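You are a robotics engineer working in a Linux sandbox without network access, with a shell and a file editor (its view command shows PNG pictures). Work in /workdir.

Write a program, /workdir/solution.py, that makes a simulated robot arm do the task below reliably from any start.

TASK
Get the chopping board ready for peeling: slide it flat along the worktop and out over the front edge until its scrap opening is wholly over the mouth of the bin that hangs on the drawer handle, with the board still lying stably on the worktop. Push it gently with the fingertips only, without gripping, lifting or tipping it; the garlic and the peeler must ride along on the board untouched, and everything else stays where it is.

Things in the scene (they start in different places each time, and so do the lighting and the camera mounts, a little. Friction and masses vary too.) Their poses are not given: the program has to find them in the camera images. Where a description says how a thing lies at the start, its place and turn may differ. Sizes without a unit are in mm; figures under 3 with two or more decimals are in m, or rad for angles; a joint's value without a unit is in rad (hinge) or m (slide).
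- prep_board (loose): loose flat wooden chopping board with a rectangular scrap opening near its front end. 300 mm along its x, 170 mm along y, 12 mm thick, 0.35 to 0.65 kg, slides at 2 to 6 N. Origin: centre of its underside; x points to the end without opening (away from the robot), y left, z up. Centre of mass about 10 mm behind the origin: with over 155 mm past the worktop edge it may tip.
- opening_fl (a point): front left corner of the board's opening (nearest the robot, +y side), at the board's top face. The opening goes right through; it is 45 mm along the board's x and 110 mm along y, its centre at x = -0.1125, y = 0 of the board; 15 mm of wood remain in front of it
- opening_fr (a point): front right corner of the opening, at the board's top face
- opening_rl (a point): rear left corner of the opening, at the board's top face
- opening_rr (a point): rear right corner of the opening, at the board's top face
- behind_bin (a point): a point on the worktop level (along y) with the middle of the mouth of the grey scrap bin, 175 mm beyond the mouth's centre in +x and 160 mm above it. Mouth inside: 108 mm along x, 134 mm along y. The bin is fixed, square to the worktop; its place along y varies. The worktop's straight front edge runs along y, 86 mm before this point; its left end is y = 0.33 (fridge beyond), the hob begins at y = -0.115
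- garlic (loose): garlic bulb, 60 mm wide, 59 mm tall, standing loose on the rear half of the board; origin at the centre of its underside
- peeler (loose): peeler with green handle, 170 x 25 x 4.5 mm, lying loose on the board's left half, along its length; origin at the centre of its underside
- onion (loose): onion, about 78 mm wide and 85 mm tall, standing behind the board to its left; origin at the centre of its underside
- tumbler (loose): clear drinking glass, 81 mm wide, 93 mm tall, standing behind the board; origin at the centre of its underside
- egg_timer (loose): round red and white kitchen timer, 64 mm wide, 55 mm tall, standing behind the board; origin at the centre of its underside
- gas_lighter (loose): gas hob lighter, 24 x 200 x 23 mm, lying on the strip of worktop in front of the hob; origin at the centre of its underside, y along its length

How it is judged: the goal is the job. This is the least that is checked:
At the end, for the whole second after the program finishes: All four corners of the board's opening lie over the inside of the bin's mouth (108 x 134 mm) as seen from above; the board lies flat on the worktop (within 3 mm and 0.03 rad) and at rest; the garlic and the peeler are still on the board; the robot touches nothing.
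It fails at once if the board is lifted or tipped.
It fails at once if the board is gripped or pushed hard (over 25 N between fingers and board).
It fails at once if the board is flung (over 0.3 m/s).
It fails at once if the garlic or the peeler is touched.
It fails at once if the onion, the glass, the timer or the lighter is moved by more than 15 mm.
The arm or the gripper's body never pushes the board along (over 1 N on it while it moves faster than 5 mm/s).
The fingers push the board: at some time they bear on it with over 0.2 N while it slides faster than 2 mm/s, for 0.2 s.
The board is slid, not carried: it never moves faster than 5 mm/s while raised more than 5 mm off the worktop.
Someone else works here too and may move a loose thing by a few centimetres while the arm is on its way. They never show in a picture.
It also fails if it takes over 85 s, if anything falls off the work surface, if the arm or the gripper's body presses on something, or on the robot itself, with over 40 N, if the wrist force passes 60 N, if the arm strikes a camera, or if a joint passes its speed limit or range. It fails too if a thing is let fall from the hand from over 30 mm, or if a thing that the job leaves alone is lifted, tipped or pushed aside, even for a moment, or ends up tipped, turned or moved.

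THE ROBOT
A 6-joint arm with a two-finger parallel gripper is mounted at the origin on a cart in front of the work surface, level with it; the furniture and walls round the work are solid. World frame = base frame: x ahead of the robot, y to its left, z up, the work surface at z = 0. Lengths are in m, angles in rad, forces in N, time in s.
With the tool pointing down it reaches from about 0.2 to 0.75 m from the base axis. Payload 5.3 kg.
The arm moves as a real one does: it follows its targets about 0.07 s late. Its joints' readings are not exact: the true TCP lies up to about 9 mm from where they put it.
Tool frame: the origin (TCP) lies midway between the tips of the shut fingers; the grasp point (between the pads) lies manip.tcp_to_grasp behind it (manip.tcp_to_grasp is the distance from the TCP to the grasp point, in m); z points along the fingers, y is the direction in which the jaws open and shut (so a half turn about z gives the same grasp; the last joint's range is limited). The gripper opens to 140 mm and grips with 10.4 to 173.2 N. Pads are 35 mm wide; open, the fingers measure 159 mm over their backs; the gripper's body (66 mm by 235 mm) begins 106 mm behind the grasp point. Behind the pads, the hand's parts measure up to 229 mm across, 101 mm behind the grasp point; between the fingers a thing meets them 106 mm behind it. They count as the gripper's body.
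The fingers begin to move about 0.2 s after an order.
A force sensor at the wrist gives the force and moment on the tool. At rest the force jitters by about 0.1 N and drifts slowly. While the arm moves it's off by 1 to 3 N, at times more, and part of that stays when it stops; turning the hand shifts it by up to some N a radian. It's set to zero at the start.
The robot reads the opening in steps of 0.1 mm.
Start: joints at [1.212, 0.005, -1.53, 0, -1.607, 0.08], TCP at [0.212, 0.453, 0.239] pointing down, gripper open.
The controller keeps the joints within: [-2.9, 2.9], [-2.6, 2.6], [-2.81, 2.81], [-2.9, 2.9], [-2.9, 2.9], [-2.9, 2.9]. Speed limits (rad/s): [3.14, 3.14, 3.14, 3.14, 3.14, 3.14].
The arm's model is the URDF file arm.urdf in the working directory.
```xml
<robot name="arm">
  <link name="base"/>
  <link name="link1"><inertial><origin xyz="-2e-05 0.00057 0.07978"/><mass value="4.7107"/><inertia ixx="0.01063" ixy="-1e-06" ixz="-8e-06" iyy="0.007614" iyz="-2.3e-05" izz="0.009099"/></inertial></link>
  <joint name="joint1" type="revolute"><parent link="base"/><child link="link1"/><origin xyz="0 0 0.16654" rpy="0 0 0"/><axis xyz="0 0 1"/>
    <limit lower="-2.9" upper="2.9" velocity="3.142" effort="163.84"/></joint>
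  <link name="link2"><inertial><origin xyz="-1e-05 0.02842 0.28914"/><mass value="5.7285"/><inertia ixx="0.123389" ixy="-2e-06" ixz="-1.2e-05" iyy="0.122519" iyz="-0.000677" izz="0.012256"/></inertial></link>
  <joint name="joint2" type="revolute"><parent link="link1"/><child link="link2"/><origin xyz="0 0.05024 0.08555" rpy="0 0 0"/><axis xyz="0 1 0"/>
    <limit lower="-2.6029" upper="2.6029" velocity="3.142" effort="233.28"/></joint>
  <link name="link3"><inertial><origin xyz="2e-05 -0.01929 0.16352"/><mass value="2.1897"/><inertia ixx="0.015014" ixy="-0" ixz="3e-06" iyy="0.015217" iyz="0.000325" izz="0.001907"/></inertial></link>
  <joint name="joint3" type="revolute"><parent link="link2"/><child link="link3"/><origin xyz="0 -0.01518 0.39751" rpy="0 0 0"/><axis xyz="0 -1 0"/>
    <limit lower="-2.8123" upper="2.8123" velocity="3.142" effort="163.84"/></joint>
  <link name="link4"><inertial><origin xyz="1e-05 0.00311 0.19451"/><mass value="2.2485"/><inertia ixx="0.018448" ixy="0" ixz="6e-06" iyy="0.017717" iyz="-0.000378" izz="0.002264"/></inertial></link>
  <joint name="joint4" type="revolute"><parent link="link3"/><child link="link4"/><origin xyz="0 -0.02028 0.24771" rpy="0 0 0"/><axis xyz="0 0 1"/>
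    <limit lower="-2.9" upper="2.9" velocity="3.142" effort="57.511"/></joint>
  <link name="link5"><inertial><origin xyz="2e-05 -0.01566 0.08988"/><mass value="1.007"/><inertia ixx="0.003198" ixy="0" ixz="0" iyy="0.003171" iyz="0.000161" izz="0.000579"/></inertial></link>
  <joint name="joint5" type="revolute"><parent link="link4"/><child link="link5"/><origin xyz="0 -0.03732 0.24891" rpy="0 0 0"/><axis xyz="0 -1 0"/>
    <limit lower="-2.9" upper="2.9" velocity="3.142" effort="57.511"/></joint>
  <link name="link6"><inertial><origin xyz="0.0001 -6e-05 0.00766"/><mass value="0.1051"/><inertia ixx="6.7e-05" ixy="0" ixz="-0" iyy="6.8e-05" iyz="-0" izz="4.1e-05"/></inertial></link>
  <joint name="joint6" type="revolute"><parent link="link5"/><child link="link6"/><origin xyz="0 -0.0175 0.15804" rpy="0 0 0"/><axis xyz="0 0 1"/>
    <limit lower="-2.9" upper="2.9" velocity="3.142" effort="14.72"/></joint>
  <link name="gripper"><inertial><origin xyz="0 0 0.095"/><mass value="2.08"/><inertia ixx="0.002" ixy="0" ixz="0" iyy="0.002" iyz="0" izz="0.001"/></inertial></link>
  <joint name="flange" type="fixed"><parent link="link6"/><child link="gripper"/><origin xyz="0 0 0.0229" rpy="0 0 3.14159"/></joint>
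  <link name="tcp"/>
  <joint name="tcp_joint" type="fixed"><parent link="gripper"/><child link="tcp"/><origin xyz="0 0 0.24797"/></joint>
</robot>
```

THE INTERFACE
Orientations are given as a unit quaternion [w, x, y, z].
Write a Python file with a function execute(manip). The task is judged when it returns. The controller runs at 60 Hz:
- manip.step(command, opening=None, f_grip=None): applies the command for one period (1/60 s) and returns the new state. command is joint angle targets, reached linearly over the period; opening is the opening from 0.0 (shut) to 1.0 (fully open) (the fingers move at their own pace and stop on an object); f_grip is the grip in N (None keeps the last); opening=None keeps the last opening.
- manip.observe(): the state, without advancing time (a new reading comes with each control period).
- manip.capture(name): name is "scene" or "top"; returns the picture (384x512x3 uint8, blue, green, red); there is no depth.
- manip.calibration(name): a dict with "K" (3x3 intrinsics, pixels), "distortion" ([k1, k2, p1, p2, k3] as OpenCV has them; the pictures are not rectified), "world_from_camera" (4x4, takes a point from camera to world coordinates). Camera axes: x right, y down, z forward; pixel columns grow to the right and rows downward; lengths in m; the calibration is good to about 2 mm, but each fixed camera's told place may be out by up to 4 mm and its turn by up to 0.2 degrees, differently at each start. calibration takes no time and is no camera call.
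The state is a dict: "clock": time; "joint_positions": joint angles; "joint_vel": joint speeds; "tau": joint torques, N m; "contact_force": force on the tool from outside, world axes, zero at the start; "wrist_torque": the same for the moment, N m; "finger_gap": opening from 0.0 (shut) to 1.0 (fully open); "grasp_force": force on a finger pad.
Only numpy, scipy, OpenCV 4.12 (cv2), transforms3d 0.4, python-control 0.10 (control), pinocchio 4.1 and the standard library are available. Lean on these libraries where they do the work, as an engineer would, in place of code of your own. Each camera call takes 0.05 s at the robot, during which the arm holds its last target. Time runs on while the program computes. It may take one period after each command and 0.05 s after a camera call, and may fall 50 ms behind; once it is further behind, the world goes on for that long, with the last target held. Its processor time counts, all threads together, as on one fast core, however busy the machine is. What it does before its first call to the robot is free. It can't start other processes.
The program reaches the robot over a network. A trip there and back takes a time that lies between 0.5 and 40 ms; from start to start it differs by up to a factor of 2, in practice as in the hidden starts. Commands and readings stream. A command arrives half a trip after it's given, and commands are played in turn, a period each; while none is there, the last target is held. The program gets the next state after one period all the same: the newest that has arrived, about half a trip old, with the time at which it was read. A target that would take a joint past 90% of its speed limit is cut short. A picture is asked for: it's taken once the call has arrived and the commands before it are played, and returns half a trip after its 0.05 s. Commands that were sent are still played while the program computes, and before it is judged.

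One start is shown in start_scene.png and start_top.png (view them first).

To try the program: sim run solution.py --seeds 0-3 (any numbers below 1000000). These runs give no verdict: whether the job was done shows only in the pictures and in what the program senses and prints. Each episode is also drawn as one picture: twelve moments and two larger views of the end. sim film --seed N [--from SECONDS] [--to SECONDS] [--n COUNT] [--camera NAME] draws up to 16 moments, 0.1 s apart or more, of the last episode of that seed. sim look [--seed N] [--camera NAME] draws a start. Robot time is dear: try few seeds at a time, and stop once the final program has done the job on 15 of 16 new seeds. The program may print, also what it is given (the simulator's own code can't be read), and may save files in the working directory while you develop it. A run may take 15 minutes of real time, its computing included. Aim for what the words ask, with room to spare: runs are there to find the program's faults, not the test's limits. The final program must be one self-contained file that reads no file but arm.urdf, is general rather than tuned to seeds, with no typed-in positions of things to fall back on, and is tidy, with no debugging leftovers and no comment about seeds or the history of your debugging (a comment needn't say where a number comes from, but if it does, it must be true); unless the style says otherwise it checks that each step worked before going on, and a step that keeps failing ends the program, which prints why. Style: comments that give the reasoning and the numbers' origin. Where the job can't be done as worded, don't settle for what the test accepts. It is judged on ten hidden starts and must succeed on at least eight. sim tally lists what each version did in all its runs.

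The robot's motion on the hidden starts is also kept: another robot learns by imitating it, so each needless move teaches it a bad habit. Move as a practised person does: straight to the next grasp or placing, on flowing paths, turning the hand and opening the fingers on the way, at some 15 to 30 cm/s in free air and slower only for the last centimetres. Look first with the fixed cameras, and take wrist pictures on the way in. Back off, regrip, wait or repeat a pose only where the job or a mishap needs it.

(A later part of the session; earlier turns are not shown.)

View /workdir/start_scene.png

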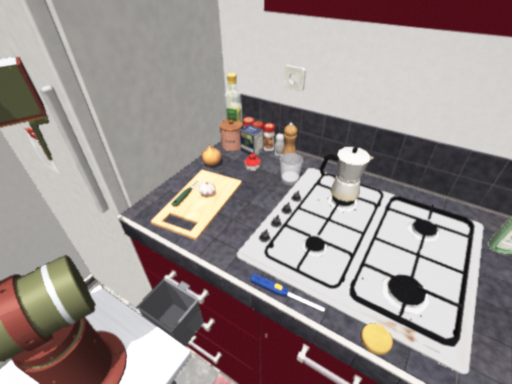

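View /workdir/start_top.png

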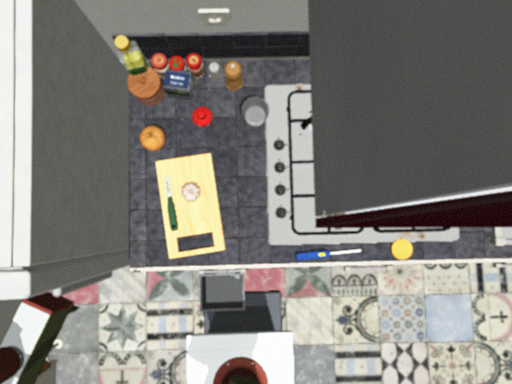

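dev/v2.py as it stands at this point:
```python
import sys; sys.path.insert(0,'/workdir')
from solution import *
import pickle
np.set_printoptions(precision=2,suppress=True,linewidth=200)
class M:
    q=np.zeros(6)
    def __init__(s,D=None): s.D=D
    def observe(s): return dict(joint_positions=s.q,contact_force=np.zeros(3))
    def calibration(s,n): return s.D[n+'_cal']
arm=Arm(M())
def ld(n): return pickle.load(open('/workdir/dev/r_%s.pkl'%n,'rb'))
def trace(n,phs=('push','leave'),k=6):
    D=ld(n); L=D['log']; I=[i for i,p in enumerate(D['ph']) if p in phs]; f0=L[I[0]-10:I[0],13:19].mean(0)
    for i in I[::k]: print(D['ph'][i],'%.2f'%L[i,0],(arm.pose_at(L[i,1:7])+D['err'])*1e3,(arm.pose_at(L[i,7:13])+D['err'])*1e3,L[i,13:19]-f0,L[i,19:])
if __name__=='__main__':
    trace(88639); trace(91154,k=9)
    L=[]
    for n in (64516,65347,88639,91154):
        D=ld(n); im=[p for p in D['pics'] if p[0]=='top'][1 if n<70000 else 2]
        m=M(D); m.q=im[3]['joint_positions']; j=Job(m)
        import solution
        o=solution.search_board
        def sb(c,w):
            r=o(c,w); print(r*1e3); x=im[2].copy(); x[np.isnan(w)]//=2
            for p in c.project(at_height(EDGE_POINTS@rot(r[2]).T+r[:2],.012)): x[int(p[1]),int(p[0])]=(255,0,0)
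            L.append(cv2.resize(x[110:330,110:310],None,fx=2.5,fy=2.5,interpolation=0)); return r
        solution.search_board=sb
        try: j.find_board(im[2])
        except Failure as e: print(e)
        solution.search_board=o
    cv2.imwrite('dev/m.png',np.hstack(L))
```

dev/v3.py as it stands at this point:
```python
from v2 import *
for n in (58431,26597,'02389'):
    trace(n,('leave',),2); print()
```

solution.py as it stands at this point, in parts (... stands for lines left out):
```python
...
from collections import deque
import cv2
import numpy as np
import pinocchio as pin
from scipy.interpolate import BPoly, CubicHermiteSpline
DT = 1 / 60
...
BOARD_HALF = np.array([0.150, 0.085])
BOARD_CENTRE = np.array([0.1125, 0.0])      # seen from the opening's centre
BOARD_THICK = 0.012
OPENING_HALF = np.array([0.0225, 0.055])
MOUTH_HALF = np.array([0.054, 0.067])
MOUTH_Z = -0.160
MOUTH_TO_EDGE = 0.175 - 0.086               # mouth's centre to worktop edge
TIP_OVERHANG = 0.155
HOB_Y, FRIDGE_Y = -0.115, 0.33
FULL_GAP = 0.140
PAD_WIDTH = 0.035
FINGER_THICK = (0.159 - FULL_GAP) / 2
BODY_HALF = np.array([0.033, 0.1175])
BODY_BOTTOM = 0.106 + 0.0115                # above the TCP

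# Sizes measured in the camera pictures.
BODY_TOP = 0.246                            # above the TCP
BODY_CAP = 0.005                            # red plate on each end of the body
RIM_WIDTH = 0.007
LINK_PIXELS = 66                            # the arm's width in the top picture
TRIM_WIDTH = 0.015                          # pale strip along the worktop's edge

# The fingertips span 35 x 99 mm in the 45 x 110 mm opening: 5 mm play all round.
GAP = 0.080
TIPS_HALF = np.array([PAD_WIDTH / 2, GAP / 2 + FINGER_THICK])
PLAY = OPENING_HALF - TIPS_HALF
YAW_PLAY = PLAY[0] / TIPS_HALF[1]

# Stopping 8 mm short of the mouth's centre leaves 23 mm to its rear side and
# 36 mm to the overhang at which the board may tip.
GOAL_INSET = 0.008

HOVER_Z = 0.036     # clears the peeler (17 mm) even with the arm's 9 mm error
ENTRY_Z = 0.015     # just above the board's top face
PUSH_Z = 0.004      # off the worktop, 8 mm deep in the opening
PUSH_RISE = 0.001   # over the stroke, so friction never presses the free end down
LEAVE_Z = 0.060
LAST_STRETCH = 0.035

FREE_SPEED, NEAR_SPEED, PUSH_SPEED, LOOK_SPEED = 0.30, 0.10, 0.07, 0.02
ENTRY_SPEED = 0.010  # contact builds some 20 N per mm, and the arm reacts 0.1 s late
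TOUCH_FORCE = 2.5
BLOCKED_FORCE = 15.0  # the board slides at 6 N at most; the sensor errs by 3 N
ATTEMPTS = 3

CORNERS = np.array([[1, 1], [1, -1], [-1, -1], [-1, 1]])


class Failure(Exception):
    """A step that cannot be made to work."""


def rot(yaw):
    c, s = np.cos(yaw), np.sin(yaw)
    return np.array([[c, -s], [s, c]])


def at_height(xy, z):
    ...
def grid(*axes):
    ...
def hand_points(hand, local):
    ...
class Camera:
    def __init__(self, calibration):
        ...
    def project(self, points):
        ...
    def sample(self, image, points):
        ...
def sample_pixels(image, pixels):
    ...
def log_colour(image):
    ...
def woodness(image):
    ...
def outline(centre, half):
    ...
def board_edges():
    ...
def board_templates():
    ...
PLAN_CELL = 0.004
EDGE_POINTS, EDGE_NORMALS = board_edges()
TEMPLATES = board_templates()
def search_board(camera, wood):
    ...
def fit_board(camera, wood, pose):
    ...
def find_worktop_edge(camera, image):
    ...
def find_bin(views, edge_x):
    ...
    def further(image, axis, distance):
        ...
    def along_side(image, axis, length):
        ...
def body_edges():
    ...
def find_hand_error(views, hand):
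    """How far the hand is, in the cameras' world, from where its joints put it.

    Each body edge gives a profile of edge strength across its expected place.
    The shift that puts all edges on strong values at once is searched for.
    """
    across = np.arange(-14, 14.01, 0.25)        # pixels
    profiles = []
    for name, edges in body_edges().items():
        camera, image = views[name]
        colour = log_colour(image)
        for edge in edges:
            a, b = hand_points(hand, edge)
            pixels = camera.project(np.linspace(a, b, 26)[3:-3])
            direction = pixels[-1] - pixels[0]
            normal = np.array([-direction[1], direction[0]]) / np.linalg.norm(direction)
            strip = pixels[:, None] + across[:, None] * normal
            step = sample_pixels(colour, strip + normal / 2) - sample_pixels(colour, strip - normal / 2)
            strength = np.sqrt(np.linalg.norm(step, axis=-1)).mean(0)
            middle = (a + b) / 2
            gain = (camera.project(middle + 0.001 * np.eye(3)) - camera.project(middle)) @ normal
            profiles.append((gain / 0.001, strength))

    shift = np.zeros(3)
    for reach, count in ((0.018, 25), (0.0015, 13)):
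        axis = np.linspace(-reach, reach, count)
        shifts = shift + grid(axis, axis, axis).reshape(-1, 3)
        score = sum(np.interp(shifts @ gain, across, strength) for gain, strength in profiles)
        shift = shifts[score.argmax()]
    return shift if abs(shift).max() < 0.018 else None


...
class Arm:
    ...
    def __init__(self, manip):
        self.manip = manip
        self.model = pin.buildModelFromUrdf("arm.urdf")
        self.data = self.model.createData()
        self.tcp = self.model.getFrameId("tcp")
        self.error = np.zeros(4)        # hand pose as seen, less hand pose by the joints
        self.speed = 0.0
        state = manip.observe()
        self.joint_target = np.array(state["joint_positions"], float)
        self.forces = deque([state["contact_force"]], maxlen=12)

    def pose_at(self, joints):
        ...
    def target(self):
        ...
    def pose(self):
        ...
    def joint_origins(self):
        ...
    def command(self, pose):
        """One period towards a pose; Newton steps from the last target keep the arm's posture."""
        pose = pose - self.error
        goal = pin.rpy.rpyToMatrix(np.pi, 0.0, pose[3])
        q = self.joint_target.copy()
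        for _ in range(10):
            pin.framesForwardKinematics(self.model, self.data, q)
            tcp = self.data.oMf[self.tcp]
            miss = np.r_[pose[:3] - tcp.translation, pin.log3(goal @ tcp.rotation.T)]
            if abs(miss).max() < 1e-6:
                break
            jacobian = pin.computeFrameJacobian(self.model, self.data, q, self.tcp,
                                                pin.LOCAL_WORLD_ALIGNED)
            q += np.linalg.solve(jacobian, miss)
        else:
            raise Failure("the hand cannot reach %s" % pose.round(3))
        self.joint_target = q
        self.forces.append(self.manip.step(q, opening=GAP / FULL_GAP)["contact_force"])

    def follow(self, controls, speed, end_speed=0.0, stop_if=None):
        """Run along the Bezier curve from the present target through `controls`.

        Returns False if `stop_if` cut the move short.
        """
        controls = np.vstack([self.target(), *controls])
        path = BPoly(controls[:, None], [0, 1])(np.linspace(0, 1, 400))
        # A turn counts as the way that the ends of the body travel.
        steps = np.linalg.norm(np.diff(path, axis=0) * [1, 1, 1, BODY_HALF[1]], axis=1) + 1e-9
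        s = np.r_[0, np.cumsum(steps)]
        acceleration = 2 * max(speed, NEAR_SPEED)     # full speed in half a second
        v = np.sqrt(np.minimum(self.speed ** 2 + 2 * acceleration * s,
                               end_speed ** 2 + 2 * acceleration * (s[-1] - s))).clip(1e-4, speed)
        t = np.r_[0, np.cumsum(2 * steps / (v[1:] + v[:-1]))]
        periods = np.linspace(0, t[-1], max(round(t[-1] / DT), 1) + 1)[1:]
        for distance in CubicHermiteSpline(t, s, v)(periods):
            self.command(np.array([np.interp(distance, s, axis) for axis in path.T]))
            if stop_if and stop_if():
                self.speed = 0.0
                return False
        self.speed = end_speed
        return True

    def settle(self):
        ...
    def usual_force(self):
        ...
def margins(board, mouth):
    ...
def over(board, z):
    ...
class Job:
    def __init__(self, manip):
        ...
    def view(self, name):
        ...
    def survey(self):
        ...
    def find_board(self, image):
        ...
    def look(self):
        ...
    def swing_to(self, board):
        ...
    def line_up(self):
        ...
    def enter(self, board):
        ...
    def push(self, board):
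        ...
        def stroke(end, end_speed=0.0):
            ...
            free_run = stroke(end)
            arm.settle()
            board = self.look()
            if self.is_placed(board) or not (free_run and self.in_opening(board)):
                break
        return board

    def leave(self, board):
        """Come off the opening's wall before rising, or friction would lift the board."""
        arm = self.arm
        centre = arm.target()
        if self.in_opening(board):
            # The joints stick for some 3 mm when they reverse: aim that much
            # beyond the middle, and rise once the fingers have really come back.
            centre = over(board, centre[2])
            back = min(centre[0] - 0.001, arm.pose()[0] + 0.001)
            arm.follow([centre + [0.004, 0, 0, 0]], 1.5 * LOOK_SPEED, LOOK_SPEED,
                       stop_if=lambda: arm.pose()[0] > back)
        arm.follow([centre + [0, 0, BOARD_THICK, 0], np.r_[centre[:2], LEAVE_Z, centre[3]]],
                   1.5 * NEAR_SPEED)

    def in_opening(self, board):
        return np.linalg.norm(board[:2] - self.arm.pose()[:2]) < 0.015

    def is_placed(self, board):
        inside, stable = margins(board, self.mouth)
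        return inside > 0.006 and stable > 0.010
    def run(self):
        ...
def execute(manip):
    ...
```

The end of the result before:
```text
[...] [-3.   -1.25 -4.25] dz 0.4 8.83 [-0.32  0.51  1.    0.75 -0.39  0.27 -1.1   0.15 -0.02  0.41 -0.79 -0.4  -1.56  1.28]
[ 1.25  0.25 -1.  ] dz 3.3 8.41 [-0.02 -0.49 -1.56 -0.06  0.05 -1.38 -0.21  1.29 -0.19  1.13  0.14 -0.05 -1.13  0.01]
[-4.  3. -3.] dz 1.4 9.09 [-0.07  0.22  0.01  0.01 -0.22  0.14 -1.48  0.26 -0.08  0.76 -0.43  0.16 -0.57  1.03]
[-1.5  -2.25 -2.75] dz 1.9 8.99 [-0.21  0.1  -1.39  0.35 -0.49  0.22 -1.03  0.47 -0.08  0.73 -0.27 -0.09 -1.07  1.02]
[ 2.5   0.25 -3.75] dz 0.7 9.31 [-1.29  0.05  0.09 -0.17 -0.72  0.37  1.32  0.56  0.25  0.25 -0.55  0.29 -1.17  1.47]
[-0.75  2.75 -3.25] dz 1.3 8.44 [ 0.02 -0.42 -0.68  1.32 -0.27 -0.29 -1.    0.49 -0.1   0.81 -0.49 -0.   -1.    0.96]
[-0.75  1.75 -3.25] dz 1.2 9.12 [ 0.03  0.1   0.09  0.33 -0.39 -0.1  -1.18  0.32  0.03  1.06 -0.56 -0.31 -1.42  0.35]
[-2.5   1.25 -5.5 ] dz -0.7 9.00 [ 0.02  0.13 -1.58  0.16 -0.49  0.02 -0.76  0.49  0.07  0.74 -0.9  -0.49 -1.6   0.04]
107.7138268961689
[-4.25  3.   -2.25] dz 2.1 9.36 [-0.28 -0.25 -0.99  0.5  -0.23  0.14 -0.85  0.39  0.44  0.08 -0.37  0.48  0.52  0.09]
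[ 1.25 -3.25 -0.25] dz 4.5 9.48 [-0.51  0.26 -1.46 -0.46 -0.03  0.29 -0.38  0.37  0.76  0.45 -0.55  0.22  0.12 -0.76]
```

```bash
cd /workdir; cat > dev/id.py <<'E'
from v2 import *
import glob
from scipy.optimize import least_squares
def sim(t,c,p):
    b,Ti,d,tau,k=p; h=1/120; T=np.arange(t[0],t[-1]+h,h); r=np.interp(T-d,t,c); q=r[0]; I=0; out=[]; f=r[0]
    for x in r:
        f+=(x-f)*(1-np.exp(-h/tau))
        e=f-q; I+=e*h/Ti; u=e+I
        if abs(u)>b: q+=(u-np.sign(u)*b)*(1-np.exp(-h/k))
        out.append(q)
    return np.interp(t,T,out)
for f in sorted(glob.glob('dev/r_*.pkl'))[:6]:
    D=pickle.load(open(f,'rb')); L=D['log']; print(f)
    for j in (0,1,2,4,5):
        m=L[:,0]>3
        r=least_squares(lambda p:(sim(L[:,0],L[:,1+j],p)-L[:,7+j])[m]*1e3,[.003,.35,.03,.02,.01],bounds=([0,.05,0,.002,.002],[.02,3,.1,.1,.2]),x_scale=[.001,.1,.01,.01,.01],loss='soft_l1',f_scale=.3,diff_step=.02,max_nfev=25)
        print(j,r.x*1e3,np.std(r.fun).round(2))
E
python dev/id.py
```

```text
dev/r_02389.pkl
0 [  4.11 210.79   9.34  58.98   2.  ] 0.49
1 [  5.75 232.85  35.97  32.47   2.  ] 0.61
2 [  6.45 182.08  35.7   32.87   2.  ] 0.22
4 [  6.26 191.87  12.32  56.5    2.  ] 0.38
5 [  2.74 142.1   18.57  50.78   2.  ] 0.13
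dev/r_22082.pkl
0 [  2.13 161.48   0.43  69.61   3.1 ] 0.55
1 [  5.76 233.8   33.98  34.24   2.02] 0.56
2 [  6.03 194.44  31.87  36.47   2.  ] 0.27
4 [  5.87 217.46  15.83  52.65   2.  ] 0.23
5 [  2.39 171.38  14.56  54.37   2.  ] 0.09
dev/r_26104.pkl
0 [  6.23 146.09  21.28  47.03   2.02] 0.47
1 [  6.05 225.95  38.2   30.12   2.03] 0.58
2 [  6.36 184.28  31.09  37.56   2.  ] 0.25
4 [  6.02 196.97  14.02  55.14   2.  ] 0.31
5 [  2.77 160.67   3.09  66.2    2.  ] 0.08
dev/r_26597.pkl
0 [  2.82 391.     0.09  65.4    4.02] 0.24
1 [  5.55 241.39  34.92  33.27   2.24] 0.53
2 [  6.27 187.88  33.22  35.36   2.  ] 0.28
4 [  6.04 201.29  12.83  55.92   2.  ] 0.31
5 [  2.38 198.99  21.64  47.59   2.  ] 0.07
dev/r_58431.pkl
0 [  2.51 421.96  25.83  41.87   2.  ] 0.23
1 [  7.86 201.14  39.12  29.27   2.  ] 0.35
2 [  6.75 184.08  26.92  41.36   2.  ] 0.32
4 [  6.21 212.57  15.99  51.46   2.  ] 0.5
5 [ 0.1  71.03 20.65 48.69  3.24] 0.05
dev/r_64516.pkl
0 [  4.13 214.87  13.36  54.5    2.  ] 0.36
1 [  6.97 197.78  37.4   31.05   2.49] 0.38
2 [  6.35 183.8   30.88  37.73   2.  ] 0.23
4 [  6.17 205.27  18.28  49.52   2.  ] 0.21
5 [  2.12 215.48  16.64  51.72   2.  ] 0.1
```

```bash
cd /workdir; cat > dev/pl.py <<'E'
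from v2 import *
def plot(n):
    D=ld(n); L=D['log']; t=L[:,0]; im=np.full((600,900,3),255,np.uint8)
    h=1/120; T=np.arange(t[0],t[-1],h)
    for k,j in enumerate((0,1,2,4)):
        r=np.interp(T-0.034,t,L[:,1+j]); f=r.copy()
        for i in range(1,len(f)): f[i]=f[i-1]+(r[i]-f[i-1])*(1-np.exp(-h/0.034))
        e=(np.interp(t,T,f)-L[:,7+j])*1e3; v=np.gradient(L[:,1+j],t); y0=75+150*k
        for g in (-10,-5,0,5,10): cv2.line(im,(0,y0-g*7),(900,y0-g*7),(210,210,210))
        cv2.polylines(im,[np.c_[t*70,y0-e*7].astype(np.int32)],0,(0,0,255)); cv2.polylines(im,[np.c_[t*70,y0-np.tanh(v*5)*60].astype(np.int32)],0,(255,0,0))
    return im
a=sys.argv[1:]
cv2.imwrite('dev/m.png',np.vstack([np.hstack([plot(a[0]),plot(a[1])]),np.hstack([plot(a[2]),plot(a[3])])]))
E
python dev/pl.py 02389 22082 58431 64516
```

View /workdir/dev/m.png

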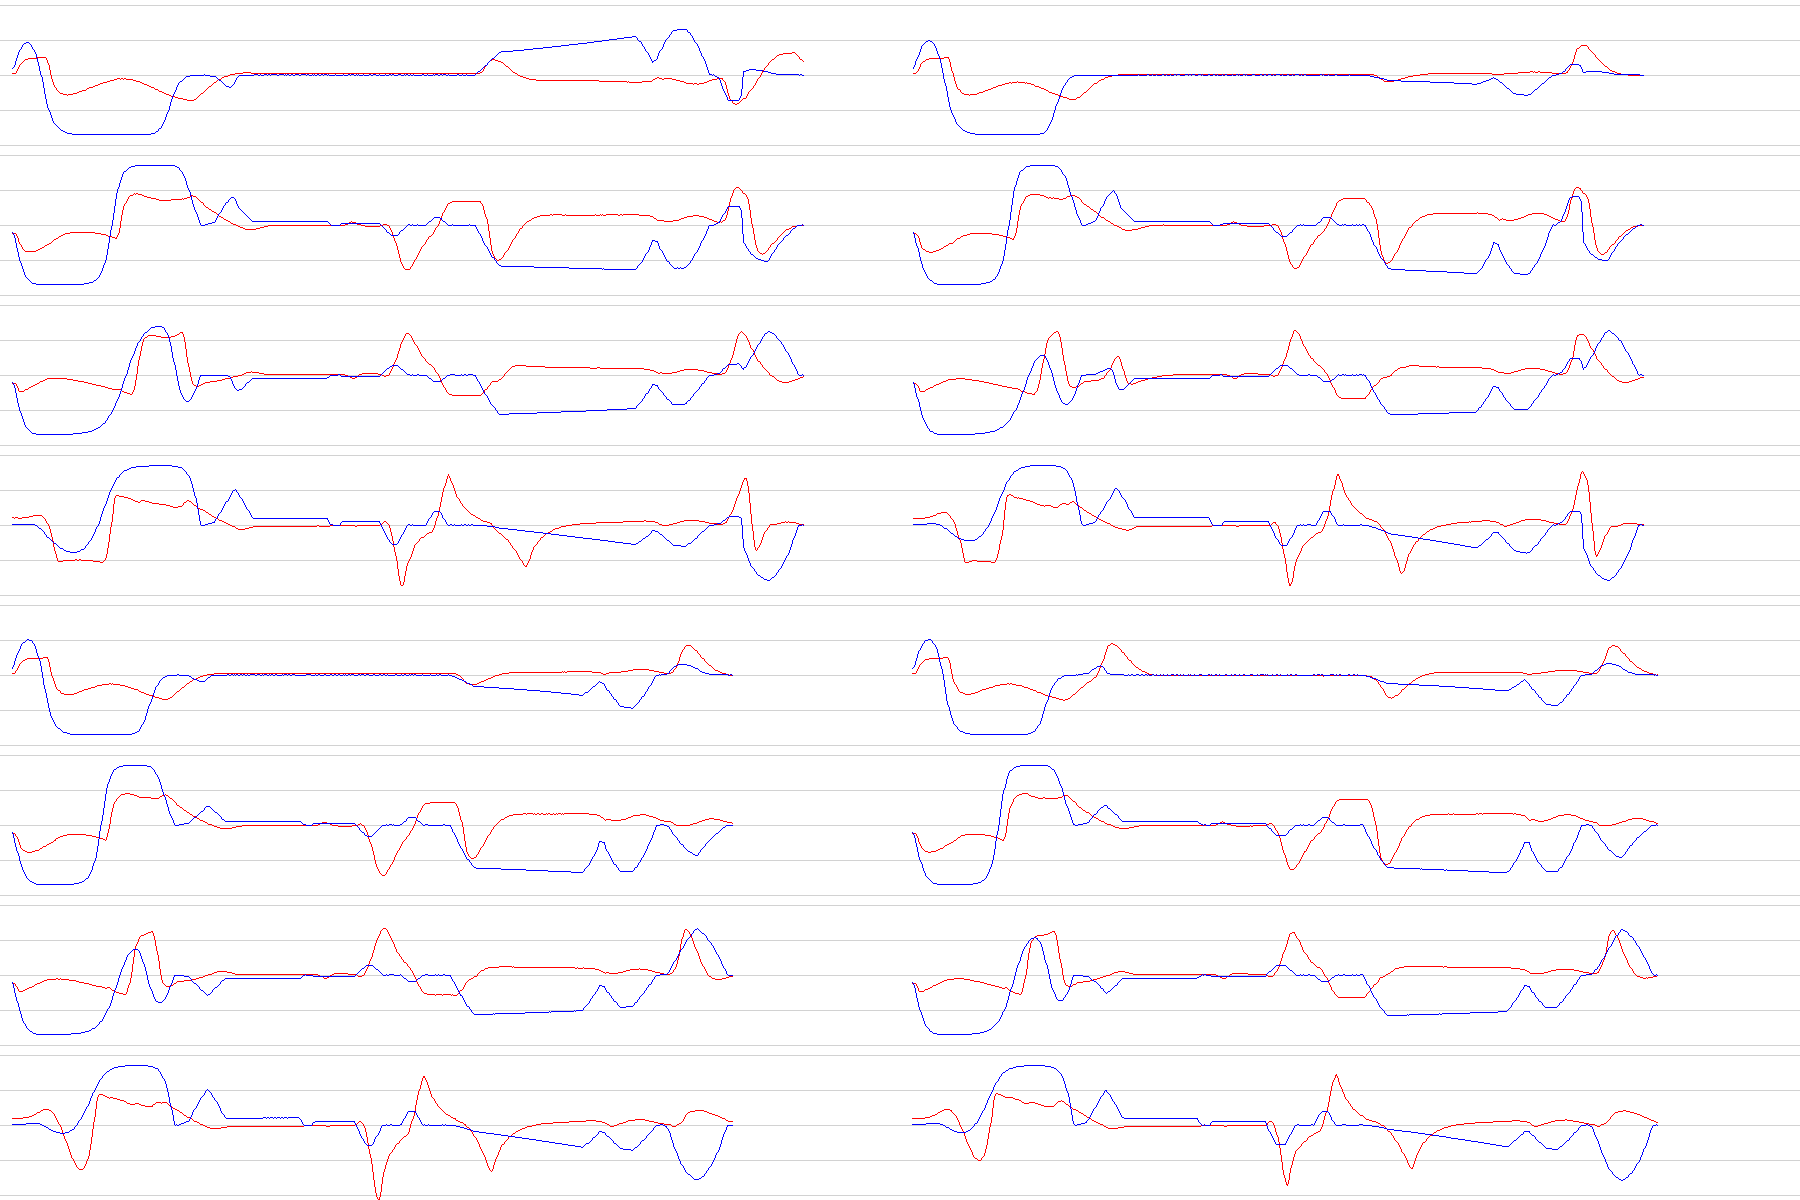

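```bash
cd /workdir; sed -i '/^p=np.array/,$d' dev/v4.py; cat >> dev/v4.py <<'E'
def ev(p):
    S.BODY_HALF=np.array(p[:2])/1e3; S.BODY_BOTTOM,S.BODY_TOP,S.BODY_CAP=np.array(p[2:])/1e3
    R=[S.find_hand_error(v,h) for v,h,z in E]; dz=np.array([r[0][2]-e[2] for r,e in zip(R,E)])*1e3
    return dz,np.array([r[0] for r in R])*1e3
for name,f in (('log',S.log_colour),('sqrt',lambda i:np.sqrt(i.astype(np.float32))/5),('lin',lambda i:i.astype(np.float32)/100)):
    S.log_colour=f
    p=np.array([33,117.5,117.5,246,5.]); dz,sh=ev(p); print(name,p,dz,dz.mean().round(2),dz.std().round(2),sh.mean(0))
    for it in range(2):
      for i in (0,1,2,4):
        c=[p+np.eye(5)[i]*d for d in np.arange(-3,3.1,1)]; p=c[np.argmax([run(x) for x in c])]
    dz,sh=ev(p); print(name,p,dz,dz.mean().round(2),dz.std().round(2),sh.mean(0))
E
python dev/v4.py
```

```text
log [ 33.  117.5 117.5 246.    5. ] [-0.14  2.47  0.88  0.33  0.41  3.3   1.38  1.88  0.69  1.3   1.22 -0.66] 1.09 1.06 [-1.46  0.15 -3.44]
log [ 33.  114.5 121.5 246.    2. ] [-0.64  3.47 -0.62 -0.42  0.41  0.55  0.13  1.88 -0.06  1.3   0.72 -1.41] 0.44 1.26 [-1.4  -0.15 -4.08]
sqrt [ 33.  117.5 117.5 246.    5. ] [-0.39  2.47  1.38  0.58  0.66  3.55  1.38  2.38  0.94  1.55  1.47 -0.16] 1.32 1.07 [-1.44  0.29 -3.21]
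sqrt [ 33.  114.5 119.5 246.    1. ] [-0.89  0.97  0.13 -0.17  0.41  4.55  0.63  1.63 -0.06  1.8   0.97 -0.91] 0.76 1.41 [-1.29  0.62 -3.77]
lin [ 33.  117.5 117.5 246.    5. ] [-0.39  2.47  2.13  0.83  1.16  3.8   1.63  2.63  0.94  1.8   1.72  0.59] 1.61 1.05 [-1.42  0.48 -2.92]
lin [ 33.  114.5 118.5 246.    1. ] [-0.64  0.72  0.63 -0.17  0.66  5.55  0.63  1.88  0.19  2.05  1.22 -0.41] 1.03 1.58 [-1.25  0.92 -3.5 ]
```

```bash
cd /workdir; python - <<'E'
s=open('solution.py').read()
def rep(a,b):
    global s
    assert s.count(a)==1,a
    s=s.replace(a,b)
rep("# Sizes measured in the camera pictures.\n","# Measured in the camera pictures.\n")
rep("TRIM_WIDTH = 0.015                          # pale strip along the worktop's edge\n",
"TRIM_WIDTH = 0.015                          # pale strip along the worktop's edge\nHEIGHT_BIAS = 0.001                         # the hand looks this much higher than touch shows\n")
rep('''# Stopping 8 mm short of the mouth's centre leaves 23 mm to its rear side and
# 36 mm to the overhang at which the board may tip.
GOAL_INSET = 0.008
''','''# Stopping 10 mm short of the mouth's centre leaves 21 mm to its rear side and
# 38 mm to the overhang at which the board may tip.
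GOAL_INSET = 0.010
''')
rep("PUSH_Z = 0.004      # off the worktop, 8 mm deep in the opening","PUSH_Z = 0.0045     # off the worktop, yet well into the 12 mm deep opening")
rep("LAST_STRETCH = 0.035\n","LAST_STRETCH = 0.035    # of the stroke, in which it is aimed anew\n")
rep("ATTEMPTS = 3\n",'''ATTEMPTS = 3

# A joint that reverses sticks until its target is 5 to 7 mrad away, and makes
# that up in about 0.25 s (measured on the arm). Left alone, this makes the tips
# dip and lurch by a few mm. These are the half widths fed forward against it.
STICTION = np.array([0.002, 0.0028, 0.003, 0.0, 0.0032, 0.0])
STICTION_FADE = 0.25
''')
rep('''        self.forces = deque(''','''        self.heading = np.zeros(6)      # which way each joint last went, -1 to 1
        self.faded_heading = np.zeros(6)
        self.forces = deque(''')
rep('''        self.joint_target = q
        self.forces.append(self.manip.step(q, opening=GAP / FULL_GAP)["contact_force"])
''','''        self.heading = np.clip(self.heading + (q - self.joint_target) / 0.0003, -1, 1)
        self.faded_heading += (self.heading - self.faded_heading) * DT / STICTION_FADE
        self.joint_target = q
        state = self.manip.step(q + STICTION * (self.heading - self.faded_heading),
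                                opening=GAP / FULL_GAP)
        self.forces.append(state["contact_force"])
''')
rep("    return shift if abs(shift).max() < 0.018 else None","    return shift - [0, 0, HEIGHT_BIAS] if abs(shift).max() < 0.018 else None")
a=s.index("    def leave(self"); b=s.index("    def in_opening")
s=s[:a]+'''    def leave(self, board):
        """Come off the opening's walls before rising, or friction would lift the board."""
        arm = self.arm
        free = arm.target()
        if self.in_opening(board):
            # A tip bears on the front wall, so the way back to the middle is the
            # play, less what the angle between hand and board has used up.
            back = max(PLAY[0] - abs(board[2] - free[3]) * TIPS_HALF[1], 0.0015)
            free = np.r_[free[0] + back, board[1], free[2], board[2]]
        arm.follow([free], 2 * LOOK_SPEED, LOOK_SPEED)
        arm.follow([np.r_[free[:2], LEAVE_Z, free[3]]], 1.5 * NEAR_SPEED)

'''+s[b:]
rep("        s = np.r_[0, np.cumsum(steps)]\n","        s = np.r_[0, np.cumsum(steps)]\n")
open('solution.py','w').write(s)
E
(cat solution.py dev/wrap.py; echo TOUCH=False) > dev/run2.py; sim run dev/run2.py --seeds 2,12,10,7 | grep -v drawn
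cat > dev/v3.py <<'E'
from v2 import *
for n in sys.argv[2:]:
    trace(n,(sys.argv[1],),3); print()
E
python dev/v3.py leave 58431 26597 91474| cut -c1-130| awk 'NF==0{c=0} c++<15';python dev/v3.py push 91474 | cut -c1-130
```

```text
seed 2: ran (9.56 s, 0.05 s of it while the program computed)
  peaks (forces smoothed over 0.04 s; joint_speed as a share of its limit): {'wrist_N': 2.87, 'joint_speed': 0.31}
  printed:
    survey board-goal [ 125.3    2.8 -180.3] mouth [256.  74.]
    swing_to 0.16-2.64 F [2.9 3.  2.8] Tz 0.03 grasp 0.0 
       look 2.81 board-goal [ 125.     3.1 -181. ] rel [-1.2 -0.9 -1.4] z 35.0
    line_up 2.64-2.81 F [0.5 0.3 0.8] Tz 0.02 grasp 0.0 ('err', array([ 1.2,  0.2, -1.8,  0. ]))
    enter 2.81-4.46 F [0.6 0.6 1.2] Tz 0.03 grasp 0.0 
       look 6.15 board-goal [ 35.8   2.5 -60. ] rel [  5.6   1.9 -11. ] z 5.3
       look 7.05 board-goal [-1.1  0.3 -9.8] rel [  4.6   1.8 -10. ] z 5.6
    push 4.46-7.05 F [6.1 1.2 2.6] Tz 0.11 grasp 1.3 
    leave 7.05-8.08 F [2.5 0.8 4.1] Tz 0.09 grasp 1.3 
       look 8.20 board-goal [-1.4  0.3 -9.8] rel [-0.2 -0.2 -0.5] z 60.2
    Done: the opening is 11 mm inside the bin's mouth, and the board 36 mm short of tipping.
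    id 91474
seed 12: ran (9.92 s, 0.05 s of it while the program computed)
  peaks (forces smoothed over 0.04 s; joint_speed as a share of its limit): {'wrist_N': 2.53, 'joint_speed': 0.34}
  printed:
    survey board-goal [ 124.6  100.9 -143.9] mouth [253.  38.]
    swing_to 0.16-2.49 F [3.3 2.7 2.4] Tz 0.04 grasp 0.0 
       look 2.67 board-goal [ 124.5  100.8 -143.3] rel [ 1.  -2.6  0. ] z 32.3
    line_up 2.49-2.67 F [0.6 0.2 0.7] Tz 0.02 grasp 0.0 ('err', array([-0.5,  2. , -4.5,  0. ]))
    enter 2.67-4.27 F [0.4 0.5 1.4] Tz 0.02 grasp 0.0 
       look 6.43 board-goal [24.4 25.8  8.4] rel [ 1.5  4.1 39.4] z 5.3
       look 7.33 board-goal [-2.3 -0.7 61.7] rel [-0.7  3.4 61.9] z 5.5
    push 4.27-7.33 F [3.1 2.1 2.5] Tz 0.14 grasp 1.4 
    leave 7.33-8.44 F [1.9 1.1 2.3] Tz 0.09 grasp 0.9 
       look 8.56 board-goal [-2.3 -0.7 61.7] rel [-2.6 -0.  -0.3] z 60.2
    Done: the opening is 10 mm inside the bin's mouth, and the board 31 mm short of tipping.
    id 58431
seed 10: ran (10.04 s, 0.06 s of it while the program computed)
  peaks (forces smoothed over 0.04 s; joint_speed as a share of its limit): {'wrist_N': 2.98, 'joint_speed': 0.3}
  printed:
    survey board-goal [161.7  10.  -29.5] mouth [253.  82.]
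    swing_to 0.17-2.65 F [3.5 2.  3. ] Tz 0.04 grasp 0.0 
       look 2.83 board-goal [162.2  10.4 -31.5] rel [ 2.1 -1.6 -2.6] z 32.9
    line_up 2.65-2.83 F [0.4 0.2 0.6] Tz 0.01 grasp 0.0 ('err', array([-1.3,  1.5, -3.8,  0. ]))
    enter 2.83-4.44 F [0.6 0.7 1.8] Tz 0.03 grasp 0.0 
       look 6.64 board-goal [ 35.5   3.4 -15.2] rel [ 5.3  1.1 -8.7] z 5.4
       look 7.53 board-goal [-1.1  0.2 -8.7] rel [ 4.2  1.2 -8.8] z 5.6
    push 4.44-7.53 F [5.7 1.1 1.9] Tz 0.11 grasp 1.6 
    leave 7.53-8.57 F [2.6 1.  3.9] Tz 0.06 grasp 1.2 
       look 8.68 board-goal [ -1.4   0.4 -10.3] rel [-0.7  0.1 -1.3] z 60.2
    Done: the opening is 11 mm inside the bin's mouth, and the board 36 mm short of tipping.
    id 26597
seed 7: ran (10.15 s, 0.06 s of it while the program computed)
  peaks (forces smoothed over 0.04 s; joint_speed as a share of its limit): {'wrist_N': 2.26, 'joint_speed': 0.32}
  printed:
    survey board-goal [134.7 106.8 -14.7] mouth [255.  52.]
    swing_to 0.17-2.48 F [2.8 4.  3. ] Tz 0.03 grasp 0.0 
       look 2.65 board-goal [134.9 106.9 -15.2] rel [-0.1  1.7 -1. ] z 31.5
    line_up 2.48-2.65 F [0.8 0.2 0.6] Tz 0.02 grasp 0.0 ('err', array([ 0.7, -2.3, -5.2,  0. ]))
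    enter 2.65-4.23 F [1.1 0.6 1.4] Tz 0.02 grasp 0.0 
       look 6.58 board-goal [23.3 25.7 65.9] rel [ 0.4  4.3 69.1] z 5.4
       look 7.44 board-goal [ -2.7  -1.3 107.3] rel [ -2.3   3.  107.6] z 5.5
    push 4.23-7.44 F [1.9 1.4 1.7] Tz 0.14 grasp 1.7 
    leave 7.44-8.68 F [1.6 1.3 2. ] Tz 0.08 grasp 0.7 
       look 8.79 board-goal [ -2.7  -1.3 107.6] rel [-3.9  0.2 -0.1] z 60.2
    Done: the opening is 9 mm inside the bin's mouth, and the board 27 mm short of tipping.
    id 64516
4 run
leave 7.34 [261.42  34.06   5.51   0.44] [261.35  33.98   5.55  -0.22] [ 0.33  0.45 -0.06  0.08  0.   -0.  ] [0.86 0.57]
leave 7.39 [262.53  35.34   5.57   6.61] [261.34  33.97   5.54   0.17] [ 0.08  0.4   0.19  0.07  0.08 -0.03] [0.76 0.57]
leave 7.44 [265.4   36.37   6.68  12.99] [261.33  33.97   5.55   2.46] [-0.79  0.07  1.31 -0.06  0.27 -0.1 ] [0.23 0.57]
leave 7.49 [265.03  36.59   6.45  22.92] [261.32  34.03   5.55   7.97] [-0.48 -0.28  1.56 -0.17  0.2  -0.08] [0.01 0.57]
leave 7.54 [264.9   37.08   6.27  36.46] [261.11  34.25   5.35  17.31] [-0.22 -0.55  1.48 -0.2   0.2  -0.09] [0.   0.57]
leave 7.59 [264.88  37.62   6.13  50.1 ] [260.67  34.64   4.92  30.13] [-0.21 -0.41  2.05 -0.19  0.19 -0.07] [0.   0.57]
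leave 7.64 [264.83  38.     6.01  60.31] [260.48  35.2    4.7   43.53] [-0.67 -0.43  1.26 -0.17  0.21 -0.06] [0.   0.57]
leave 7.69 [263.46  37.66   8.06  62.76] [260.74  35.83   4.89  54.31] [-1.09 -0.4  -0.18 -0.15  0.28 -0.07] [0.   0.57]
leave 7.74 [263.42  37.6    9.64  62.57] [261.78  36.44   5.8   58.83] [-0.7  -0.55  0.81 -0.16  0.21 -0.05] [0.   0.57]
leave 7.79 [263.39  37.54  12.05  62.41] [263.14  37.     7.3   60.19] [ 0.97  0.32  1.01 -0.14  0.05 -0.07] [0.   0.57]
leave 7.84 [263.36  37.5   15.26  62.28] [263.14  37.11   9.55  60.87] [-0.24 -0.45  0.19 -0.16  0.17 -0.07] [0.   0.57]
leave 7.89 [263.34  37.46  19.29  62.18] [262.83  37.11  12.72  61.22] [-0.29 -0.55  0.21 -0.17  0.21 -0.06] [0.   0.57]
leave 7.94 [263.32  37.44  24.1   62.1 ] [262.71  37.14  16.81  61.45] [-0.47 -0.33  0.86 -0.18  0.2  -0.06] [0.   0.57]
leave 7.99 [263.3   37.41  29.71  62.03] [262.75  37.2   21.78  61.66] [-0.66 -0.27  0.51 -0.16  0.2  -0.06] [0.   0.57]
leave 8.04 [263.29  37.39  35.92  61.97] [262.88  37.28  27.6   61.83] [-0.89 -0.03  0.36 -0.16  0.19 -0.09] [0.   0.57]

leave 7.55 [257.96  80.99   5.52  -0.15] [257.67  81.     5.58   0.08] [ 0.52 -0.1  -0.01 -0.03 -0.04  0.  ] [0.67 0.57]
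leave 7.60 [262.06  82.46   6.69  -2.25] [257.67  81.     5.58   0.03] [ 0.53 -0.16  0.06 -0.02 -0.06  0.01] [0.68 0.57]
leave 7.65 [262.28  81.9    6.46  -5.5 ] [257.54  80.93   5.38  -0.28] [ 1.87  0.8   3.88  0.09 -0.31  0.07] [1.24 0.57]
leave 7.70 [262.9   82.14   6.28  -7.29] [257.36  80.85   5.1   -1.2 ] [ 0.63  0.09  3.06 -0.01 -0.07  0.07] [0.94 0.57]
leave 7.75 [263.79  82.44   6.13  -9.49] [257.48  80.91   4.95  -2.89] [-0.48 -0.71  1.48 -0.1   0.3   0.01] [0.11 0.57]
leave 7.80 [262.63  81.88   7.48 -10.44] [258.4   81.34   4.81  -4.76] [-0.42  0.89  0.19  0.08  0.29 -0.  ] [0.   0.57]
leave 7.85 [262.79  82.05   9.12 -10.12] [259.66  81.82   5.72  -6.03] [-0.53 -0.09  1.   -0.    0.27 -0.01] [0.   0.57]
leave 7.90 [262.68  82.07  11.23  -9.86] [261.28  82.52   7.16  -6.48] [-1.61 -0.51  0.38 -0.03  0.37 -0.  ] [0.   0.57]
leave 7.95 [262.59  82.1   14.16  -9.65] [262.34  82.92   9.03  -6.86] [-0.25  0.22  0.83  0.05  0.21 -0.  ] [0.   0.57]
leave 8.00 [262.51  82.11  17.91  -9.48] [261.99  82.65  11.62  -7.25] [-1.22 -0.7   0.03 -0.    0.34 -0.01] [0.   0.57]
leave 8.05 [262.45  82.13  22.45  -9.34] [261.63  82.36  15.22  -7.62] [-1.12 -0.47  0.03 -0.03  0.34 -0.01] [0.   0.57]
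leave 8.10 [262.4   82.14  27.79  -9.22] [261.57  82.23  19.83  -7.98] [-1.16  0.37  0.36 -0.    0.32 -0.01] [0.   0.57]
leave 8.15 [262.37  82.15  33.89  -9.13] [261.66  82.17  25.34  -8.3 ] [-0.96  1.04  0.27 -0.02  0.33 -0.  ] [0.   0.57]
leave 8.20 [262.34  82.16  39.8   -9.06] [261.85  82.18  31.6   -8.53] [-1.57  0.47  1.11 -0.01  0.33 -0.02] [0.   0.57]

leave 7.07 [260.58  72.52   5.52  -0.07] [260.29  72.5    5.58   0.13] [ 0.35 -0.15 -0.11 -0.02 -0.07 -0.01] [0.66 0.57]
leave 7.12 [264.59  74.26   6.69  -1.04] [260.29  72.5    5.58   0.14] [ 0.3  -0.08 -0.03 -0.02 -0.06 -0.01] [0.67 0.57]
leave 7.17 [264.7   74.2    6.46  -3.11] [260.15  72.43   5.37   0.14] [ 2.02  0.59  3.68  0.21 -0.36  0.03] [1.3  0.57]
leave 7.22 [265.38  74.35   6.28  -6.26] [260.04  72.38   5.15   0.13] [ 0.45  0.04  3.22 -0.01 -0.08  0.07] [0.85 0.57]
leave 7.27 [266.31  74.61   6.13  -9.68] [260.12  72.43   4.96  -1.33] [-1.41 -0.65  2.03 -0.05  0.25  0.09] [0.26 0.57]
leave 7.32 [265.18  74.08   7.49 -11.2 ] [261.21  72.93   4.83  -5.1 ] [-1.15  0.42  0.18  0.15  0.23  0.03] [0.   0.57]
leave 7.37 [265.32  74.22   9.11 -10.95] [262.44  73.48   5.74  -6.97] [-1.16  0.65  1.14  0.14  0.27  0.04] [0.   0.57]
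leave 7.42 [265.22  74.24  11.22 -10.74] [264.06  74.2    7.17  -7.68] [-1.39 -0.21  0.73  0.09  0.37  0.05] [0.   0.57]
leave 7.47 [265.13  74.25  14.16 -10.57] [265.05  74.65   9.04  -8.09] [-0.22  0.51  0.57  0.16  0.21  0.05] [0.   0.57]
leave 7.52 [265.06  74.26  17.9  -10.43] [264.64  74.47  11.62  -8.36] [-0.8   0.25 -0.14  0.11  0.32  0.04] [0.   0.57]
leave 7.57 [265.    74.26  22.45 -10.32] [264.26  74.3   15.23  -8.58] [-1.24  0.21  0.5   0.11  0.33  0.04] [0.   0.57]
leave 7.62 [264.96  74.27  27.78 -10.23] [264.17  74.25  19.84  -8.74] [-1.01 -0.31  0.73  0.11  0.32  0.03] [0.   0.57]
leave 7.67 [264.92  74.28  33.89 -10.16] [264.24  74.29  25.35  -8.86] [-0.69  0.26  0.26  0.12  0.31  0.04] [0.   0.57]
leave 7.72 [264.89  74.28  39.79 -10.1 ] [264.39  74.35  31.6   -8.95] [-1.19  0.02  0.35  0.13  0.32  0.05] [0.   0.57]

push 4.47 [ 391.07   77.1     4.77 -180.96] [ 390.94   77.09    4.7  -181.27] [ 0.01  0.33 -0.1   0.    0.    0.01] [0.   0.57]
push 4.53 [ 391.03   77.2     6.35 -180.38] [ 390.85   77.06    4.54 -181.27] [ 0.23  0.19  0.16  0.01 -0.02 -0.  ] [0.   0.57]
push 4.58 [ 388.79   76.78    6.   -179.1 ] [ 390.37   76.92    4.17 -181.27] [ 0.6   0.64  0.75  0.03 -0.06 -0.01] [0.   0.57]
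push 4.62 [ 387.09   76.65    5.73 -177.14] [ 389.31   76.59    3.54 -181.28] [ 0.38  0.   -0.17  0.02 -0.05 -0.01] [0.   0.57]
push 4.67 [ 385.39   76.67    5.52 -174.48] [ 387.96   76.18    3.11 -181.26] [ 0.36 -0.54 -0.15 -0.03 -0.04 -0.01] [0.   0.57]
push 4.72 [ 383.15   76.67    5.35 -171.13] [ 386.43   76.05    3.01 -179.99] [ 6.04  0.24 -2.18  0.11 -1.15  0.11] [1.32 0.57]
push 4.78 [ 380.38   76.64    5.22 -167.08] [ 384.55   76.13    3.17 -175.86] [ 2.44  0.05 -1.98  0.1  -0.47  0.06] [0.69 0.57]
push 4.83 [ 377.13   76.59    5.12 -162.4 ] [ 382.26   76.25    3.37 -171.85] [ 1.89  0.04 -2.16 -0.18 -0.44 -0.07] [0.73 0.57]
push 4.88 [ 373.76   76.54    5.04 -157.57] [ 379.32   76.37    3.63 -166.79] [ 2.48 -0.61 -1.82 -0.18 -0.49 -0.07] [0.78 0.57]
push 4.92 [ 370.37   76.48    4.99 -152.75] [ 375.59   76.34    3.91 -161.15] [ 0.89 -0.55 -1.99 -0.07 -0.39 -0.02] [0.7  0.57]
push 4.97 [ 366.96   76.42    4.95 -147.92] [ 371.83   76.31    4.15 -155.89] [ 0.84 -0.51 -2.39 -0.1  -0.37 -0.03] [0.68 0.57]
push 5.03 [ 363.54   76.35    4.93 -143.09] [ 368.22   76.32    4.37 -150.51] [ 1.23 -0.35 -2.15 -0.11 -0.38 -0.03] [0.69 0.57]
push 5.08 [ 360.12   76.28    4.91 -138.27] [ 364.68   76.33    4.57 -145.24] [ 1.45 -0.25 -2.08 -0.09 -0.38 -0.03] [0.69 0.57]
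push 5.12 [ 356.68   76.21    4.9  -133.44] [ 361.16   76.32    4.72 -140.04] [ 1.39 -0.81 -2.01 -0.08 -0.39 -0.04] [0.69 0.57]
push 5.17 [ 353.25   76.14    4.9  -128.62] [ 357.64   76.31    4.82 -134.9 ] [ 1.28 -0.47 -2.07 -0.09 -0.38 -0.04] [0.7  0.57]
push 5.22 [ 349.8    76.06    4.91 -123.79] [ 354.12   76.27    4.9  -129.83] [ 1.33 -0.29 -2.04 -0.08 -0.39 -0.03] [0.7  0.57]
push 5.28 [ 346.35   75.99    4.92 -118.96] [ 350.61   76.21    4.94 -124.87] [ 1.56 -0.18 -1.6  -0.09 -0.4  -0.03] [0.7  0.57]
push 5.33 [ 342.9    75.91    4.93 -114.14] [ 347.1    76.15    4.97 -119.91] [ 1.63 -0.1  -1.88 -0.08 -0.38 -0.04] [0.7  0.57]
push 5.38 [ 339.45   75.83    4.94 -109.31] [ 343.62   76.08    5.01 -114.98] [ 1.01  0.33 -2.02 -0.09 -0.38 -0.04] [0.69 0.57]
push 5.42 [ 335.99   75.75    4.96 -104.49] [ 340.12   75.99    5.02 -110.11] [ 1.15  0.28 -1.73 -0.09 -0.39 -0.03] [0.69 0.57]
push 5.47 [332.53  75.67   4.98 -99.66] [ 336.6    75.88    5.03 -105.27] [ 1.44 -0.51 -1.96 -0.08 -0.39 -0.04] [0.69 0.57]
push 5.53 [329.07  75.59   5.   -94.83] [ 333.12   75.81    5.04 -100.4 ] [ 0.52 -0.16 -1.97 -0.08 -0.39 -0.04] [0.69 0.57]
push 5.58 [325.61  75.51   5.02 -90.01] [329.64  75.72   5.06 -95.56] [ 0.93  0.29 -1.63 -0.09 -0.38 -0.04] [0.69 0.57]
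push 5.62 [322.15  75.43   5.05 -85.18] [326.15  75.62   5.06 -90.73] [ 1.31 -0.18 -1.64 -0.09 -0.39 -0.04] [0.69 0.57]
push 5.67 [318.69  75.35   5.07 -80.36] [322.68  75.53   5.08 -85.92] [ 1.64 -0.47 -2.   -0.09 -0.38 -0.04] [0.69 0.57]
push 5.72 [315.23  75.27   5.09 -75.53] [319.21  75.46   5.11 -81.08] [ 1.78 -0.52 -1.36 -0.09 -0.38 -0.04] [0.7  0.57]
push 5.78 [311.76  75.19   5.12 -70.7 ] [315.74  75.36   5.13 -76.26] [ 1.5  -0.58 -1.3  -0.1  -0.4  -0.04] [0.69 0.57]
push 5.83 [308.3   75.11   5.14 -65.88] [312.27  75.27   5.16 -71.44] [ 1.41 -0.27 -1.65 -0.11 -0.39 -0.05] [0.69 0.57]
push 5.88 [304.94  75.03   5.17 -61.2 ] [308.8   75.19   5.18 -66.63] [ 1.52 -0.87 -1.57 -0.1  -0.39 -0.04] [0.69 0.57]
push 5.92 [302.05  74.96   5.19 -57.17] [305.42  75.1    5.19 -61.96] [ 0.49 -0.74 -1.42 -0.09 -0.33 -0.05] [0.65 0.57]
push 5.97 [299.65  74.91   5.21 -53.83] [302.41  75.02   5.22 -57.82] [ 0.66  0.02 -1.83 -0.08 -0.31 -0.04] [0.63 0.57]
push 6.03 [297.75  74.86   5.22 -51.18] [299.92  74.96   5.24 -54.37] [ 0.9  -0.06 -1.4  -0.1  -0.31 -0.05] [0.64 0.57]
push 6.08 [296.35  74.83   5.23 -49.22] [297.98  74.94   5.28 -51.56] [ 0.57 -0.22 -1.21 -0.1  -0.33 -0.05] [0.64 0.57]
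push 6.18 [295.22  74.77   5.24 -47.68] [295.88  74.9    5.31 -48.6 ] [ 1.56 -0.24 -1.87 -0.13 -0.41 -0.06] [0.7  0.57]
push 6.23 [293.67  74.66   5.25 -45.56] [295.39  74.92   5.33 -47.7 ] [ 2.47 -0.32 -1.92 -0.15 -0.51 -0.07] [0.77 0.57]
push 6.28 [291.62  74.53   5.26 -42.77] [294.06  74.83   5.32 -45.8 ] [ 2.2  -0.41 -1.85 -0.08 -0.49 -0.04] [0.78 0.57]
push 6.33 [289.09  74.35   5.28 -39.31] [292.08  74.65   5.3  -43.17] [ 2.31 -0.13 -1.91 -0.07 -0.49 -0.04] [0.78 0.57]
push 6.38 [286.06  74.15   5.31 -35.18] [289.56  74.45   5.28 -39.91] [ 1.83 -0.07 -2.14 -0.07 -0.49 -0.04] [0.76 0.57]
push 6.43 [282.65  73.92   5.33 -30.53] [286.54  74.21   5.27 -35.93] [ 2.06 -0.19 -2.04 -0.08 -0.46 -0.03] [0.74 0.57]
push 6.48 [279.21  73.68   5.36 -25.83] [283.12  73.95   5.27 -31.37] [ 1.58  0.15 -1.7  -0.08 -0.39 -0.04] [0.7  0.57]
push 6.53 [275.77  73.45   5.38 -21.14] [279.62  73.69   5.28 -26.7 ] [ 2.35 -0.59 -1.74 -0.09 -0.4  -0.04] [0.69 0.57]
push 6.58 [272.33  73.21   5.41 -16.44] [276.16  73.48   5.33 -21.96] [ 1.77 -0.46 -2.06 -0.09 -0.38 -0.04] [0.69 0.57]
push 6.63 [269.14  73.     5.43 -12.08] [272.74  73.25   5.38 -17.22] [ 0.78 -0.55 -1.84 -0.09 -0.37 -0.04] [0.68 0.57]
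push 6.68 [266.44  72.81   5.45  -8.4 ] [269.52  73.04   5.42 -12.79] [ 0.91 -0.15 -2.26 -0.07 -0.31 -0.05] [0.65 0.57]
push 6.73 [264.23  72.66   5.47  -5.38] [266.74  72.86   5.47  -8.97] [ 1.56 -0.12 -1.98 -0.09 -0.31 -0.03] [0.64 0.57]
push 6.78 [262.51  72.54   5.48  -3.03] [264.46  72.73   5.5   -5.8 ] [ 1.31 -0.35 -1.92 -0.1  -0.31 -0.04] [0.64 0.57]
push 6.83 [261.28  72.46   5.49  -1.35] [262.71  72.64   5.55  -3.31] [ 1.23 -0.29 -1.38 -0.09 -0.32 -0.04] [0.64 0.57]
push 6.88 [260.54  72.41   5.5   -0.34] [261.44  72.57   5.57  -1.5 ] [ 1.26 -0.26 -1.3  -0.1  -0.32 -0.06] [0.64 0.57]
push 6.93 [260.29  72.39   5.5    0.  ] [260.64  72.51   5.58  -0.39] [ 0.98 -0.22 -1.49 -0.1  -0.31 -0.05] [0.62 0.57]
push 6.98 [260.29  72.39   5.5    0.  ] [260.32  72.5    5.58   0.07] [ 1.14 -0.21 -1.53 -0.11 -0.33 -0.05] [0.65 0.57]
```

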